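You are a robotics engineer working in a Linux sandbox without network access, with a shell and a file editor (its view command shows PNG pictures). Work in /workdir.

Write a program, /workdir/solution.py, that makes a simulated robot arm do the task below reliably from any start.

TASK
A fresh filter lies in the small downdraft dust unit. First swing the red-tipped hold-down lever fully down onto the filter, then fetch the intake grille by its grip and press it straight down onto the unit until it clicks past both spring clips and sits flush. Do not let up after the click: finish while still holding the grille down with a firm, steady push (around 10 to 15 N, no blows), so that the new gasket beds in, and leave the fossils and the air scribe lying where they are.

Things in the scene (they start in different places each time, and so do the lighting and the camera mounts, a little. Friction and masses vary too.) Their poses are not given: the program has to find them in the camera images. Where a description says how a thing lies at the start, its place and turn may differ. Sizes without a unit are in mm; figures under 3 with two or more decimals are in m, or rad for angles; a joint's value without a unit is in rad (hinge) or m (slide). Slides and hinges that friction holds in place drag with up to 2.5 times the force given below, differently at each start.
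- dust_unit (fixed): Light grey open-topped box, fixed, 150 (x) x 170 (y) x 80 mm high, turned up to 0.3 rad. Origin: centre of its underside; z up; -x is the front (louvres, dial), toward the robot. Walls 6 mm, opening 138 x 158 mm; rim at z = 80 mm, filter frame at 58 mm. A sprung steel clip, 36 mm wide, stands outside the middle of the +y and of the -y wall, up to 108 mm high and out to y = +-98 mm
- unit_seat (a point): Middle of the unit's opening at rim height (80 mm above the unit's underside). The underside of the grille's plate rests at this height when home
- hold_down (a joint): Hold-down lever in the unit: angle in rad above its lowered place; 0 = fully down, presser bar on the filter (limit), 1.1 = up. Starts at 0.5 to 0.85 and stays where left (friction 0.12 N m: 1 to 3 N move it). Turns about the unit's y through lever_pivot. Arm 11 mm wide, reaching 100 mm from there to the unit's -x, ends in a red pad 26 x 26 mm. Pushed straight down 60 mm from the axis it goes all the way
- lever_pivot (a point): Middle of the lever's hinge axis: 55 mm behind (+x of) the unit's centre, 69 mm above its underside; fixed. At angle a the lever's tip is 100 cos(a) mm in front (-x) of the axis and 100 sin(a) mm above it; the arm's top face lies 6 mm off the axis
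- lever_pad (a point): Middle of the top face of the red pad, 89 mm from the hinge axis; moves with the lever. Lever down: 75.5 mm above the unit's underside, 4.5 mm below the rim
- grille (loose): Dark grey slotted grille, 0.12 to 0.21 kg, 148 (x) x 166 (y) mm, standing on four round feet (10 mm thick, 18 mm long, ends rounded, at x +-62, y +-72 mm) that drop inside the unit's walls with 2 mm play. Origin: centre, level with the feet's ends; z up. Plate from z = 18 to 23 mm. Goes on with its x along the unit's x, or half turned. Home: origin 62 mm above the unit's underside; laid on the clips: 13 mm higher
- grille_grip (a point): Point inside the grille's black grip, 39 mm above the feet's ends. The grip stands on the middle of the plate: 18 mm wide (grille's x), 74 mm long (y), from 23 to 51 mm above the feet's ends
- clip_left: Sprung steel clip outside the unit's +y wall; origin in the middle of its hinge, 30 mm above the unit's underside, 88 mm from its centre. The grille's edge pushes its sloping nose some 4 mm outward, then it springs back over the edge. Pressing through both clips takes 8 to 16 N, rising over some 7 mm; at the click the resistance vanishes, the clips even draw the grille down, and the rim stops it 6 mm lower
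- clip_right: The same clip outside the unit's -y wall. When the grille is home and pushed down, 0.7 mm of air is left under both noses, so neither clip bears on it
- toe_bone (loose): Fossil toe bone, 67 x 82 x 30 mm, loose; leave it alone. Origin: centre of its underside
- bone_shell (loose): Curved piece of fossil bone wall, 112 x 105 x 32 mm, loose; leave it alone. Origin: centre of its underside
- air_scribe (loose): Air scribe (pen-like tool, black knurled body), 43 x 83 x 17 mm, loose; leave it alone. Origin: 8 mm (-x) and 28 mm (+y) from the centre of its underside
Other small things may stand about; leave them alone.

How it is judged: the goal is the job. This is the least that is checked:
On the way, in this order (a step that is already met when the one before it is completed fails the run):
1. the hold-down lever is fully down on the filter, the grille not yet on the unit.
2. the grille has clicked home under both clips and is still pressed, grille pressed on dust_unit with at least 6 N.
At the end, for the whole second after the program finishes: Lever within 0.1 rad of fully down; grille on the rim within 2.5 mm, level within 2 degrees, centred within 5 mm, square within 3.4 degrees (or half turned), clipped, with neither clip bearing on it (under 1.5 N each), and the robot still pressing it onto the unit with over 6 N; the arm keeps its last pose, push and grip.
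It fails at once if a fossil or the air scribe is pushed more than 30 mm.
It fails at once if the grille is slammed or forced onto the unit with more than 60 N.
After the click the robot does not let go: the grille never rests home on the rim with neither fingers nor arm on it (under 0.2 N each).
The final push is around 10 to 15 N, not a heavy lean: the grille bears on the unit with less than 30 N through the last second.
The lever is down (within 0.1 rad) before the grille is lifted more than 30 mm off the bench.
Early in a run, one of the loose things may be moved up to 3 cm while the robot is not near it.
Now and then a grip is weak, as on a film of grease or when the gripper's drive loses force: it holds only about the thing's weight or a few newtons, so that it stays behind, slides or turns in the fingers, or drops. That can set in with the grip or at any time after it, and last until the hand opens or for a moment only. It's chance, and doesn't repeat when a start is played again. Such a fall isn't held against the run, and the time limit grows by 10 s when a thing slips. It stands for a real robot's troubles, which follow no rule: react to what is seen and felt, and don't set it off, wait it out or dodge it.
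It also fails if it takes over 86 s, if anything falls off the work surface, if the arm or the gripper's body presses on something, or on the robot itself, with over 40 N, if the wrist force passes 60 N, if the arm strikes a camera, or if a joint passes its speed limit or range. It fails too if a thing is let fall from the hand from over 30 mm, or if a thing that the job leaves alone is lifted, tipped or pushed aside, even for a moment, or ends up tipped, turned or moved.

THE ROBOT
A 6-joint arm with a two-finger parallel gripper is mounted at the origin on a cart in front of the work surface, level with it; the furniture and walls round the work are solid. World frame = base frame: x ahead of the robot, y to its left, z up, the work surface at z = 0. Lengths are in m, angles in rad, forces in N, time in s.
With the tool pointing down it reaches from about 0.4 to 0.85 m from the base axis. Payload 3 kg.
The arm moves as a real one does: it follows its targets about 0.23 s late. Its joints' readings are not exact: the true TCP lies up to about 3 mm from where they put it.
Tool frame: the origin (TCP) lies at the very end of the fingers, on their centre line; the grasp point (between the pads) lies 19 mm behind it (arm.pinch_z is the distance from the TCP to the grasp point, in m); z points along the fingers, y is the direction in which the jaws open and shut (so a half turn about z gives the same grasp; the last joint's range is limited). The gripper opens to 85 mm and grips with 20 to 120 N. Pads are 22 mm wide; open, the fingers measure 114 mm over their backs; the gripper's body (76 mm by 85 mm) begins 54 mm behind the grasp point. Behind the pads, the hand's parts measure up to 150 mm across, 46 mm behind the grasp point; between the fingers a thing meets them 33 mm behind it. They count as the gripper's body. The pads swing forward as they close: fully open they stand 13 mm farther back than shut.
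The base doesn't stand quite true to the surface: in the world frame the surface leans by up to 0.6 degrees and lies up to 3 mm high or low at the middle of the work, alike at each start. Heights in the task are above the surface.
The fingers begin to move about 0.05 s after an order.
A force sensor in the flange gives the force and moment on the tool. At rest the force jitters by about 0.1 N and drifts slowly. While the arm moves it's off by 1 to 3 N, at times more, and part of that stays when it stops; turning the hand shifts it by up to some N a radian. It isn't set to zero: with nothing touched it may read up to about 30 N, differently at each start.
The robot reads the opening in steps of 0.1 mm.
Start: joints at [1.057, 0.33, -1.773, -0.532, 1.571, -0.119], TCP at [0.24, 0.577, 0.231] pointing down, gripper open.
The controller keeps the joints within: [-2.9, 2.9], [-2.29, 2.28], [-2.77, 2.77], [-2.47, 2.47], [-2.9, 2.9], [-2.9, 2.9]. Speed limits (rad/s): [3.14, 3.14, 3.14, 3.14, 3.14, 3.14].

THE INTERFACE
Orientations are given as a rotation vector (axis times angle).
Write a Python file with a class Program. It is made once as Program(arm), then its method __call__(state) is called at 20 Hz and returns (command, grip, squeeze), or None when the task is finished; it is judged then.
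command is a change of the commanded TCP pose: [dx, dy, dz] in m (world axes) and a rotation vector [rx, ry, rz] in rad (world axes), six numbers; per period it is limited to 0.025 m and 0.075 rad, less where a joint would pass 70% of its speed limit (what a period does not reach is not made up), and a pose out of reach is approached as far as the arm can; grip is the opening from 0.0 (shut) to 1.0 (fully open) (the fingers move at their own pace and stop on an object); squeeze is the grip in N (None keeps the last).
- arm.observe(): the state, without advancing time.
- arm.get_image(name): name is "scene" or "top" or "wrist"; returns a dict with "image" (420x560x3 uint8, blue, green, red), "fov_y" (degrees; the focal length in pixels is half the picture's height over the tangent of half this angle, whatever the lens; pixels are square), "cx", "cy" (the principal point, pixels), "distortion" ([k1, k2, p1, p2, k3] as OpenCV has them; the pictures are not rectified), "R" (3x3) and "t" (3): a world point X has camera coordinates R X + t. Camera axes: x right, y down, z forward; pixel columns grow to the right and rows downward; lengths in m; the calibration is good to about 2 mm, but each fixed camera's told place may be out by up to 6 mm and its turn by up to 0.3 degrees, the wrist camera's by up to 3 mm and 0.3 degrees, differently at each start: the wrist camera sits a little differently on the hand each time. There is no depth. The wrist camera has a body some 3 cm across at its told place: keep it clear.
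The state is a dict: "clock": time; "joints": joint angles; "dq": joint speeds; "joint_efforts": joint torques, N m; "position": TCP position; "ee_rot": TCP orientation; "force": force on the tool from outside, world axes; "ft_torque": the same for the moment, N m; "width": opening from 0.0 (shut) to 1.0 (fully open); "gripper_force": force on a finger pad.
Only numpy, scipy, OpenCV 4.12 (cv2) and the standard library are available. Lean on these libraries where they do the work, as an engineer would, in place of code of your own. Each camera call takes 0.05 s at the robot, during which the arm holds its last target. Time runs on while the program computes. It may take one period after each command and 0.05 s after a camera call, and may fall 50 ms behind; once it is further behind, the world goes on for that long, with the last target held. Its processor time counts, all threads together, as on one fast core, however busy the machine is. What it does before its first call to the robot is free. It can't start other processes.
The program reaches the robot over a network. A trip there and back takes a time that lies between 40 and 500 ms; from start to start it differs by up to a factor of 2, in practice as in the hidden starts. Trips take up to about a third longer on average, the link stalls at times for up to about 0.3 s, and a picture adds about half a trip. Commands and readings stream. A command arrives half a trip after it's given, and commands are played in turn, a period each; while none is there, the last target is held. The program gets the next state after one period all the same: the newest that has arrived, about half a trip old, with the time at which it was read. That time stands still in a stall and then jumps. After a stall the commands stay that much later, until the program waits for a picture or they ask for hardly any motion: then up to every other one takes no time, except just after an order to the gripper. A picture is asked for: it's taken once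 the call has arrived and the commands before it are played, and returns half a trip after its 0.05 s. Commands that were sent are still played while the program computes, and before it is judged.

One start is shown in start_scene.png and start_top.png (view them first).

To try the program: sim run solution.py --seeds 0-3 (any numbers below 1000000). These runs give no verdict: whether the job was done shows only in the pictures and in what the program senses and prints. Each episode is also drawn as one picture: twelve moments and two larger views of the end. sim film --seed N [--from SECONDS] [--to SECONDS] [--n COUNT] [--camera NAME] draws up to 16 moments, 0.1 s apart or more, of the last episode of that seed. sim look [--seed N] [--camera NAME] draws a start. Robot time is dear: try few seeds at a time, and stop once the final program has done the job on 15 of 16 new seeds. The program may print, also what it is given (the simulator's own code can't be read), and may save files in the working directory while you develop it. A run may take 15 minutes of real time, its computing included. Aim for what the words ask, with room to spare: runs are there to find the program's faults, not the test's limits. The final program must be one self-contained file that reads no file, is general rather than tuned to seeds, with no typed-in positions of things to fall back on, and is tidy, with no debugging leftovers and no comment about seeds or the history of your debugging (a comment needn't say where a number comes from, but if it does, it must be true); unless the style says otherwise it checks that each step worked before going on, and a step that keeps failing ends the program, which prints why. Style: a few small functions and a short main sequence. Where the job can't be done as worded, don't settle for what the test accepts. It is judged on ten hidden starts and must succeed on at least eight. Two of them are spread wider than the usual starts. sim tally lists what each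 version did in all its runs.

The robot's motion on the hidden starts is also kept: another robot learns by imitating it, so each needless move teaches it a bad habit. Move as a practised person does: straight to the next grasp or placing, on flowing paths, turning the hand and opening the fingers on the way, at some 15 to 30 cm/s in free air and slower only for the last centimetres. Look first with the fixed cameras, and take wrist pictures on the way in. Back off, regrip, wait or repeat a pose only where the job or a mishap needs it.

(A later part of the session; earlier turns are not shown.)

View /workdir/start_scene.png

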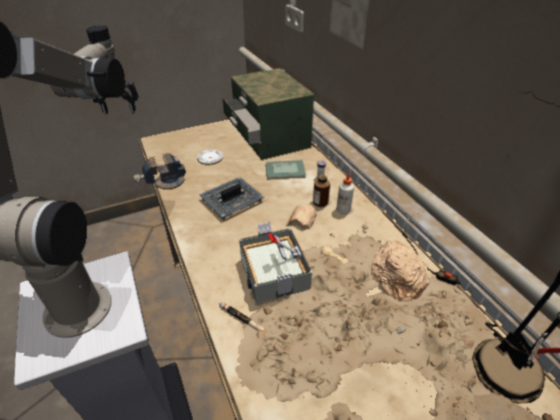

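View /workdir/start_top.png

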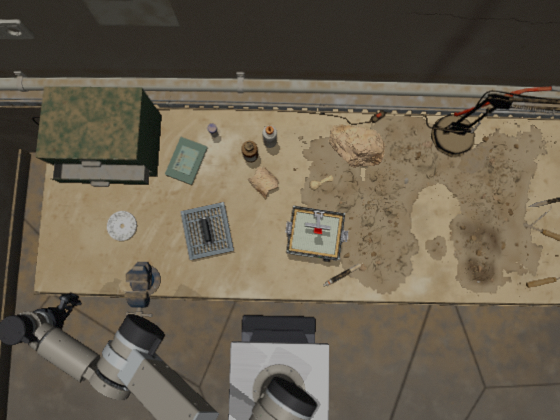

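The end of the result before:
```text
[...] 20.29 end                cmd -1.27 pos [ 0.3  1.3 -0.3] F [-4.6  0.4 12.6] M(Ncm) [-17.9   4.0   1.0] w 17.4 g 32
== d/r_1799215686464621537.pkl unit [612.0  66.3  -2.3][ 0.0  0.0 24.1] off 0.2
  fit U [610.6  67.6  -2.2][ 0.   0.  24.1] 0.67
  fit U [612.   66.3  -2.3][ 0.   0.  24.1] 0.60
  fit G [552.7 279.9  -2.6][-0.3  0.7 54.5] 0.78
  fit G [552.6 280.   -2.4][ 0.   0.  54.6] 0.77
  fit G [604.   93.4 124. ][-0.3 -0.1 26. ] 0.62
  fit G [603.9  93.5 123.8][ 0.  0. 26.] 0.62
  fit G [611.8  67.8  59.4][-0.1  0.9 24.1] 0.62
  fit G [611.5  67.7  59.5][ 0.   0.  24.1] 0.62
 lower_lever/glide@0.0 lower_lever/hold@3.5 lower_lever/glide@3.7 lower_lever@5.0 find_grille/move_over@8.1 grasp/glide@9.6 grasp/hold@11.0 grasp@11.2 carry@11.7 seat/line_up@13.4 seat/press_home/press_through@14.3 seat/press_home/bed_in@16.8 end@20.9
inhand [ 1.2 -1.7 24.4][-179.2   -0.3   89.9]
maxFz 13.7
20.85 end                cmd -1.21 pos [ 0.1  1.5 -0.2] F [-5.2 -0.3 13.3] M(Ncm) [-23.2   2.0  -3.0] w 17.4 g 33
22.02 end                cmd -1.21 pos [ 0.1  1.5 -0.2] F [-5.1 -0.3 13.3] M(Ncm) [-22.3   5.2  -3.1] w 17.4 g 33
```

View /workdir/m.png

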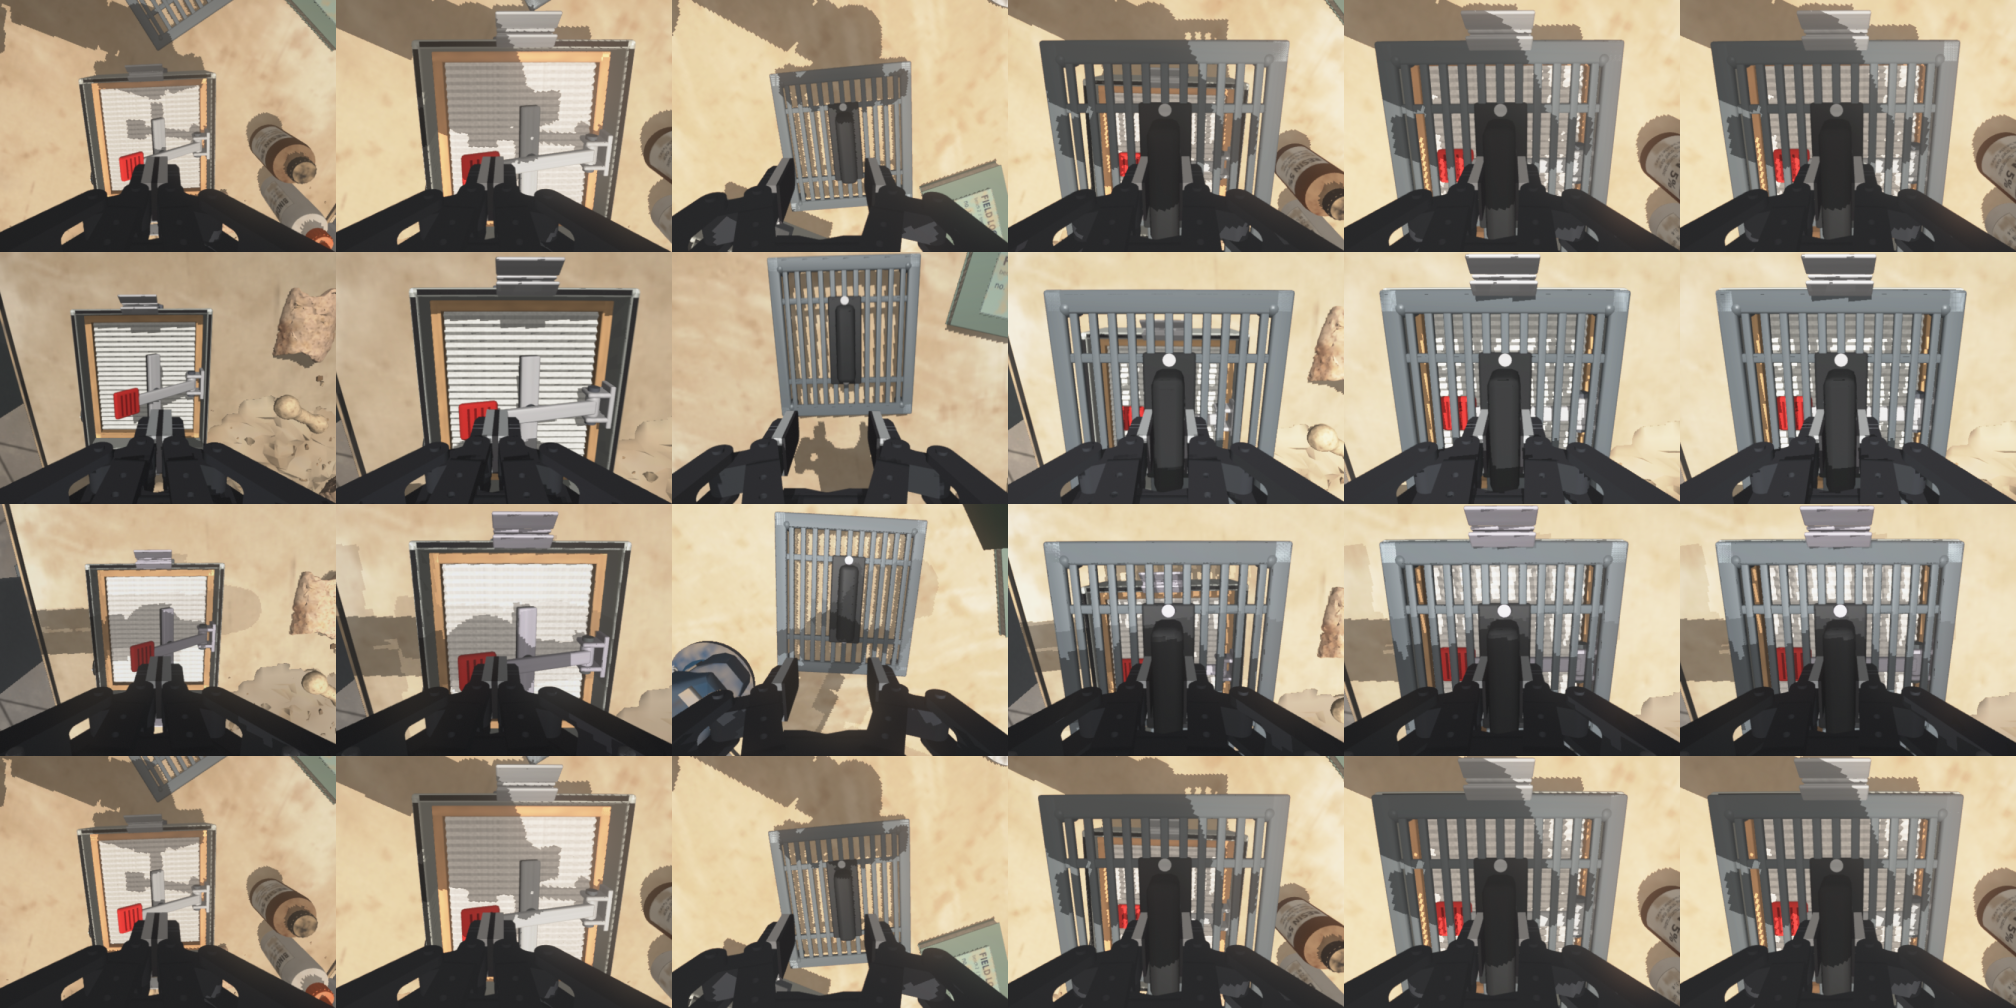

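```bash
cd /workdir; sim film --seed 3 --from 9.5 --to 19.95 --n 16 --camera wrist; python3 an.py 1 p | tail -75 | cut -c1-140
```

View /workdir/pics/film_10_3.png

```text
picture: /workdir/pics/part_0_3.png
14.12 seat/line_up       cmd 30.91 pos [-1.1 11.8 56.5] F [0.3 0.6 0.3] M(Ncm) [-11.3   4.7   2.0] w 17.4 g 31
14.22 seat/line_up       cmd 22.66 pos [-1.3 11.4 56.2] F [0.7 0.9 0.5] M(Ncm) [-16.7  13.0  -0.9] w 17.4 g 31
14.32 home/press_through cmd 21.01 pos [-1.2 10.8 55.5] F [-0.1  1.2  0.9] M(Ncm) [-19.9  -0.9  -1.1] w 17.4 g 31
14.43 home/press_through cmd 21.01 pos [-0.8  8.4 51.6] F [0.6 0.7 0.3] M(Ncm) [-12.8   9.1   0.0] w 17.4 g 31
14.50 home/press_through cmd 21.01 pos [-0.5  5.8 45.8] F [ 0.0  1.4 -0.4] M(Ncm) [-28.8  -0.1   1.3] w 17.4 g 31
14.61 home/press_through cmd 21.01 pos [-0.4  3.2 37.2] F [0.3 0.3 0.5] M(Ncm) [-6.8  4.8 -0.1] w 17.4 g 31
14.72 home/press_through cmd 21.01 pos [-0.2  2.1 30.0] F [ 0.1 -0.2  0.7] M(Ncm) [ 2.5  0.9 -1.0] w 17.4 g 31
14.81 home/press_through cmd 19.51 pos [-0.3  1.7 25.6] F [ 0.2  0.2 -0.1] M(Ncm) [-3.8  2.5  0.0] w 17.4 g 31
14.91 home/press_through cmd 18.01 pos [-0.2  1.6 23.3] F [-0.5  1.1  0.7] M(Ncm) [-21.2  -9.9   0.8] w 17.4 g 31
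15.03 home/press_through cmd 16.51 pos [-0.1  1.5 22.2] F [-0.3 -0.2  0.6] M(Ncm) [ 4.4 -7.5  1.9] w 17.4 g 31
15.11 home/press_through cmd 15.01 pos [-0.0  1.7 21.9] F [-0.5 -0.5  0.6] M(Ncm) [ 11.3 -11.2   0.4] w 17.4 g 31
15.19 home/press_through cmd 13.70 pos [ 0.0  1.7 21.7] F [-0.5 -0.2  0.6] M(Ncm) [  4.5 -12.2  -1.5] w 17.4 g 31
15.32 home/press_through cmd 12.77 pos [ 0.0  1.7 20.8] F [ 0.2  0.3 -0.2] M(Ncm) [-7.8  2.6  0.0] w 17.4 g 31
15.39 home/press_through cmd 11.87 pos [ 0.0  1.7 19.9] F [-0.1  0.0  0.5] M(Ncm) [ 0.6 -2.4 -0.7] w 17.4 g 31
15.52 home/press_through cmd 10.37 pos [-0.0  1.7 18.2] F [-0.1  0.1  0.3] M(Ncm) [-1.2 -2.9  0.3] w 17.4 g 31
15.63 home/press_through cmd 9.17 pos [-0.0  1.7 16.5] F [-0.6 -0.0 -0.1] M(Ncm) [  0.7 -13.9   0.9] w 17.4 g 31
15.72 home/press_through cmd 7.67 pos [-0.0  1.7 15.3] F [-0.1  0.5  0.2] M(Ncm) [-11.1  -1.9   1.8] w 17.4 g 31
15.82 home/press_through cmd 6.25 pos [ 0.0  1.7 14.2] F [-0.4 -0.2  0.6] M(Ncm) [-16.0  -2.8   1.6] w 17.4 g 31
15.92 home/press_through cmd 5.70 pos [ 0.3  1.6 13.7] F [-0.7  1.2  4.9] M(Ncm) [-23.1  -5.5   0.8] w 17.4 g 31
16.02 home/press_through cmd 4.42 pos [ 0.3  1.6 12.4] F [-0.6  0.5  6.0] M(Ncm) [ -8.1 -18.2  -0.7] w 17.4 g 32
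16.13 home/press_through cmd 3.00 pos [ 0.3  1.6 11.0] F [-0.7 -0.0  6.9] M(Ncm) [  1.7 -11.1   1.1] w 17.4 g 34
16.23 home/press_through cmd 1.81 pos [0.3 1.6 9.8] F [-0.7  0.5  8.9] M(Ncm) [ -9.8 -11.8   1.3] w 17.4 g 35
16.29 home/press_through cmd 1.31 pos [0.4 1.5 9.0] F [-0.3  0.7  9.8] M(Ncm) [-14.4  -0.1   0.3] w 17.4 g 36
16.39 home/press_through cmd 1.31 pos [0.6 1.5 8.1] F [-0.7  0.3 10.9] M(Ncm) [-6.7 -6.9  0.2] w 17.4 g 37
16.45 home/press_through cmd 1.31 pos [0.6 1.4 7.6] F [-0.2  0.3 11.8] M(Ncm) [-2.3  4.3 -0.1] w 17.4 g 37
16.58 home/press_through cmd 1.31 pos [0.1 1.2 5.4] F [-0.2 -5.5  5.9] M(Ncm) [47.0 -1.3  1.1] w 17.4 g 33
16.65 home/press_through cmd 1.31 pos [0.1 1.0 4.6] F [-0.1 -5.3  6.5] M(Ncm) [35.0 -1.3  3.3] w 17.4 g 33
16.81 /press_home/bed_in cmd 1.18 pos [-0.1  0.8  2.8] F [ 0.1 -5.3  3.6] M(Ncm) [-19.6   1.8   3.1] w 17.4 g 32
16.92 /press_home/bed_in cmd 0.95 pos [-0.3  0.9  2.1] F [ 0.9 -4.7  0.6] M(Ncm) [-39.9   8.6   1.5] w 17.4 g 32
17.02 /press_home/bed_in cmd 0.71 pos [-0.7  1.2  1.3] F [-0.1 -3.2 -2.7] M(Ncm) [-38.1 -10.8   1.8] w 17.4 g 31
17.12 /press_home/bed_in cmd 0.59 pos [-0.7  1.2  1.3] F [ 0.1 -2.8 -1.6] M(Ncm) [-48.1  -8.6   1.0] w 17.4 g 31
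17.23 /press_home/bed_in cmd 0.54 pos [-0.7  1.2  1.3] F [ 0.1 -3.1 -1.5] M(Ncm) [-40.2  -8.9   2.0] w 17.4 g 31
17.32 /press_home/bed_in cmd 0.49 pos [-0.6  1.1  1.4] F [-1.2 -2.9 -5.2] M(Ncm) [-44.3  -4.9   6.8] w 17.4 g 31
17.43 /press_home/bed_in cmd 0.29 pos [-0.4  1.0  1.4] F [-0.0 -3.0 -3.4] M(Ncm) [-32.3   2.8   0.7] w 17.4 g 31
17.50 /press_home/bed_in cmd 0.13 pos [-0.4  1.0  1.2] F [ 0.1 -2.8 -3.4] M(Ncm) [-27.4   5.5  -0.9] w 17.4 g 31
17.57 /press_home/bed_in cmd -0.05 pos [-0.3  1.0  1.1] F [-0.5 -2.3 -2.8] M(Ncm) [-37.9   2.6   0.4] w 17.4 g 31
17.71 /press_home/bed_in cmd -0.19 pos [-0.2  0.9  1.1] F [-0.7 -1.9 -3.4] M(Ncm) [-43.4   4.4   3.0] w 17.4 g 31
17.81 /press_home/bed_in cmd -0.28 pos [-0.1  0.9  1.1] F [-0.7 -1.7 -2.7] M(Ncm) [-47.0   7.6  -0.1] w 17.4 g 31
17.89 /press_home/bed_in cmd -0.36 pos [0.0 0.8 1.1] F [-0.3 -1.1 -2.3] M(Ncm) [-53.7  10.7   2.5] w 17.4 g 31
17.97 /press_home/bed_in cmd -0.47 pos [0.0 0.6 1.1] F [-0.2  0.1 -1.2] M(Ncm) [-49.4   9.5  -2.4] w 17.4 g 31
18.12 /press_home/bed_in cmd -0.55 pos [0.1 0.4 1.1] F [-0.5  0.6  2.0] M(Ncm) [-29.8   9.1  -3.5] w 17.4 g 32
18.22 /press_home/bed_in cmd -0.61 pos [0.2 0.1 1.1] F [-0.4  0.7  3.2] M(Ncm) [-18.0   7.4  -4.4] w 17.4 g 32
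18.32 /press_home/bed_in cmd -0.68 pos [-0.2  0.3  0.7] F [ 0.1 -0.9  3.9] M(Ncm) [-26.1  10.6   6.3] w 17.4 g 32
18.39 /press_home/bed_in cmd -0.73 pos [-0.2  0.6  0.6] F [-0.3 -1.0  4.6] M(Ncm) [-31.0  14.6   1.4] w 17.4 g 32
18.53 /press_home/bed_in cmd -0.78 pos [-0.1  1.0  0.4] F [-1.0 -0.8  5.7] M(Ncm) [-45.8   6.6  -2.4] w 17.4 g 32
18.62 /press_home/bed_in cmd -0.84 pos [-0.0  1.1  0.3] F [-0.7 -1.0  5.6] M(Ncm) [-48.8  13.1  -3.4] w 17.4 g 32
18.69 /press_home/bed_in cmd -0.90 pos [-0.0  1.1  0.3] F [-0.8 -1.7  6.1] M(Ncm) [-46.1  14.5  -5.8] w 17.4 g 32
18.82 /press_home/bed_in cmd -0.96 pos [0.0 1.2 0.1] F [-0.7 -1.8  6.0] M(Ncm) [-47.0   8.2   2.3] w 17.4 g 32
18.88 /press_home/bed_in cmd -1.01 pos [0.0 1.2 0.1] F [-0.9 -2.1  6.6] M(Ncm) [-47.7  11.1  -1.1] w 17.4 g 32
19.02 /press_home/bed_in cmd -1.05 pos [0.2 1.3 0.1] F [-1.4 -2.2  6.6] M(Ncm) [-43.8   8.1  -3.6] w 17.4 g 33
19.11 /press_home/bed_in cmd -1.10 pos [0.3 1.3 0.1] F [-2.0 -1.3  6.2] M(Ncm) [-35.9   1.9  -8.5] w 17.4 g 33
19.23 /press_home/bed_in cmd -1.16 pos [ 0.1  1.5 -0.2] F [ 0.6 -1.7  7.2] M(Ncm) [-41.1  15.6   3.0] w 17.4 g 33
19.31 /press_home/bed_in cmd -1.19 pos [ 0.1  1.5 -0.2] F [ 0.7 -1.8  7.8] M(Ncm) [-39.0  23.6   0.7] w 17.4 g 33
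19.43 /press_home/bed_in cmd -1.21 pos [ 0.1  1.5 -0.2] F [-0.6 -1.1  9.1] M(Ncm) [-44.0  17.1  -1.4] w 17.4 g 33
19.53 /press_home/bed_in cmd -1.21 pos [ 0.1  1.5 -0.2] F [-1.6 -1.0 10.2] M(Ncm) [-36.9  18.7  -3.0] w 17.4 g 33
19.61 /press_home/bed_in cmd -1.21 pos [ 0.1  1.5 -0.2] F [-2.8 -0.5 11.3] M(Ncm) [-40.0  11.8  -2.4] w 17.4 g 33
19.65 /press_home/bed_in cmd -1.21 pos [ 0.1  1.5 -0.2] F [-3.0 -0.4 11.7] M(Ncm) [-39.5  14.1  -3.8] w 17.4 g 33
19.82 /press_home/bed_in cmd -1.21 pos [ 0.1  1.5 -0.2] F [-4.3 -0.2 12.7] M(Ncm) [-35.1   5.7   0.7] w 17.4 g 33
19.91 /press_home/bed_in cmd -1.21 pos [ 0.1  1.5 -0.2] F [-4.7 -0.5 12.9] M(Ncm) [-22.5   5.6  -1.3] w 17.4 g 33
20.47 /press_home/bed_in cmd -1.21 pos [ 0.1  1.5 -0.2] F [-5.2 -0.3 13.4] M(Ncm) [-24.1   3.3  -4.4] w 17.4 g 33
20.61 /press_home/bed_in cmd -1.21 pos [ 0.1  1.5 -0.2] F [-5.1 -0.2 13.2] M(Ncm) [-23.4   1.9  -4.1] w 17.4 g 33
20.68 /press_home/bed_in cmd -1.21 pos [ 0.2  1.5 -0.2] F [-5.0 -0.4 13.4] M(Ncm) [-22.1   5.2  -4.2] w 17.4 g 33
20.75 /press_home/bed_in cmd -1.21 pos [ 0.1  1.5 -0.2] F [-5.1 -0.5 13.3] M(Ncm) [-18.6   4.9  -4.1] w 17.4 g 33
20.91 end                cmd -1.21 pos [ 0.1  1.5 -0.2] F [-5.2 -0.4 13.3] M(Ncm) [-19.0   1.1  -4.0] w 17.4 g 33
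21.00 end                cmd -1.21 pos [ 0.1  1.5 -0.2] F [-5.2 -0.4 13.5] M(Ncm) [-21.0  -0.8  -2.7] w 17.4 g 33
21.10 end                cmd -1.21 pos [ 0.1  1.5 -0.2] F [-5.2 -0.4 13.4] M(Ncm) [-19.9   2.6  -3.5] w 17.4 g 33
21.20 end                cmd -1.21 pos [ 0.1  1.5 -0.2] F [-5.0 -0.3 13.5] M(Ncm) [-23.3   7.3  -2.6] w 17.4 g 33
21.29 end                cmd -1.21 pos [ 0.1  1.5 -0.2] F [-4.9 -0.4 13.6] M(Ncm) [-20.8   5.9  -2.9] w 17.4 g 33
21.32 end                cmd -1.21 pos [ 0.1  1.5 -0.2] F [-5.1 -0.4 13.4] M(Ncm) [-19.8   4.2  -2.3] w 17.4 g 33
21.43 end                cmd -1.21 pos [ 0.1  1.5 -0.2] F [-5.0 -0.4 13.5] M(Ncm) [-18.6   4.5  -4.3] w 17.4 g 33
21.60 end                cmd -1.21 pos [ 0.1  1.5 -0.2] F [-5.2 -0.4 13.3] M(Ncm) [-18.8   1.6  -2.4] w 17.4 g 33
21.71 end                cmd -1.21 pos [ 0.1  1.5 -0.2] F [-5.2 -0.4 13.4] M(Ncm) [-20.6   1.4  -2.4] w 17.4 g 33
21.80 end                cmd -1.21 pos [ 0.1  1.5 -0.2] F [-5.2 -0.4 13.6] M(Ncm) [-21.1   3.3  -3.8] w 17.4 g 33
21.90 end                cmd -1.21 pos [ 0.2  1.5 -0.2] F [-4.8 -0.3 13.6] M(Ncm) [-21.7  10.0  -4.2] w 17.4 g 33
21.97 end                cmd -1.21 pos [ 0.1  1.5 -0.2] F [-5.0 -0.3 13.4] M(Ncm) [-21.9   4.7  -3.1] w 17.4 g 33
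```

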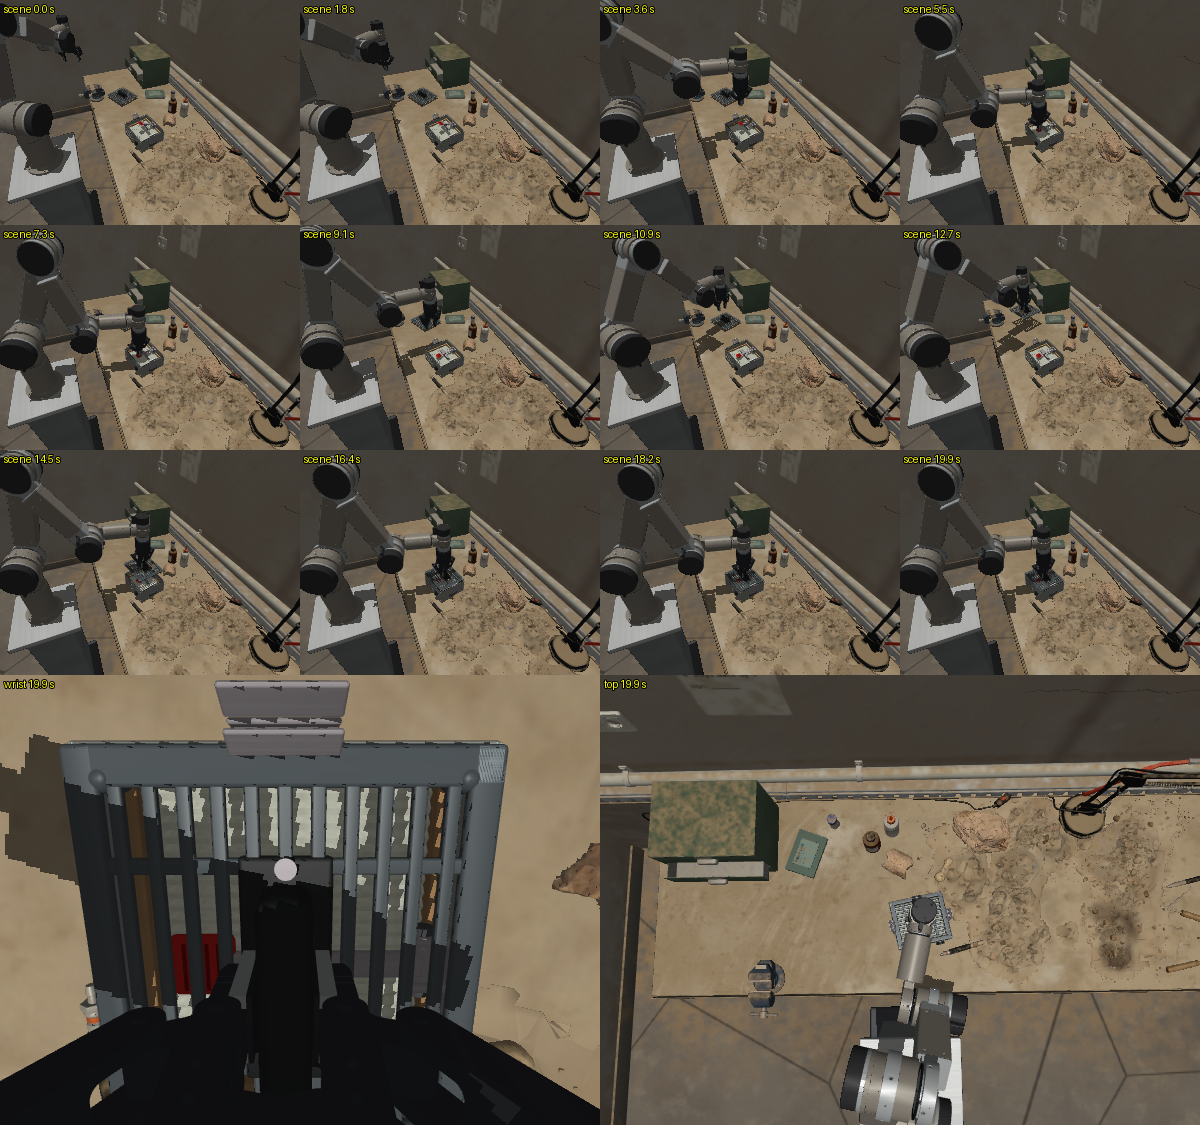

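View /workdir/pics/part_0_3.png

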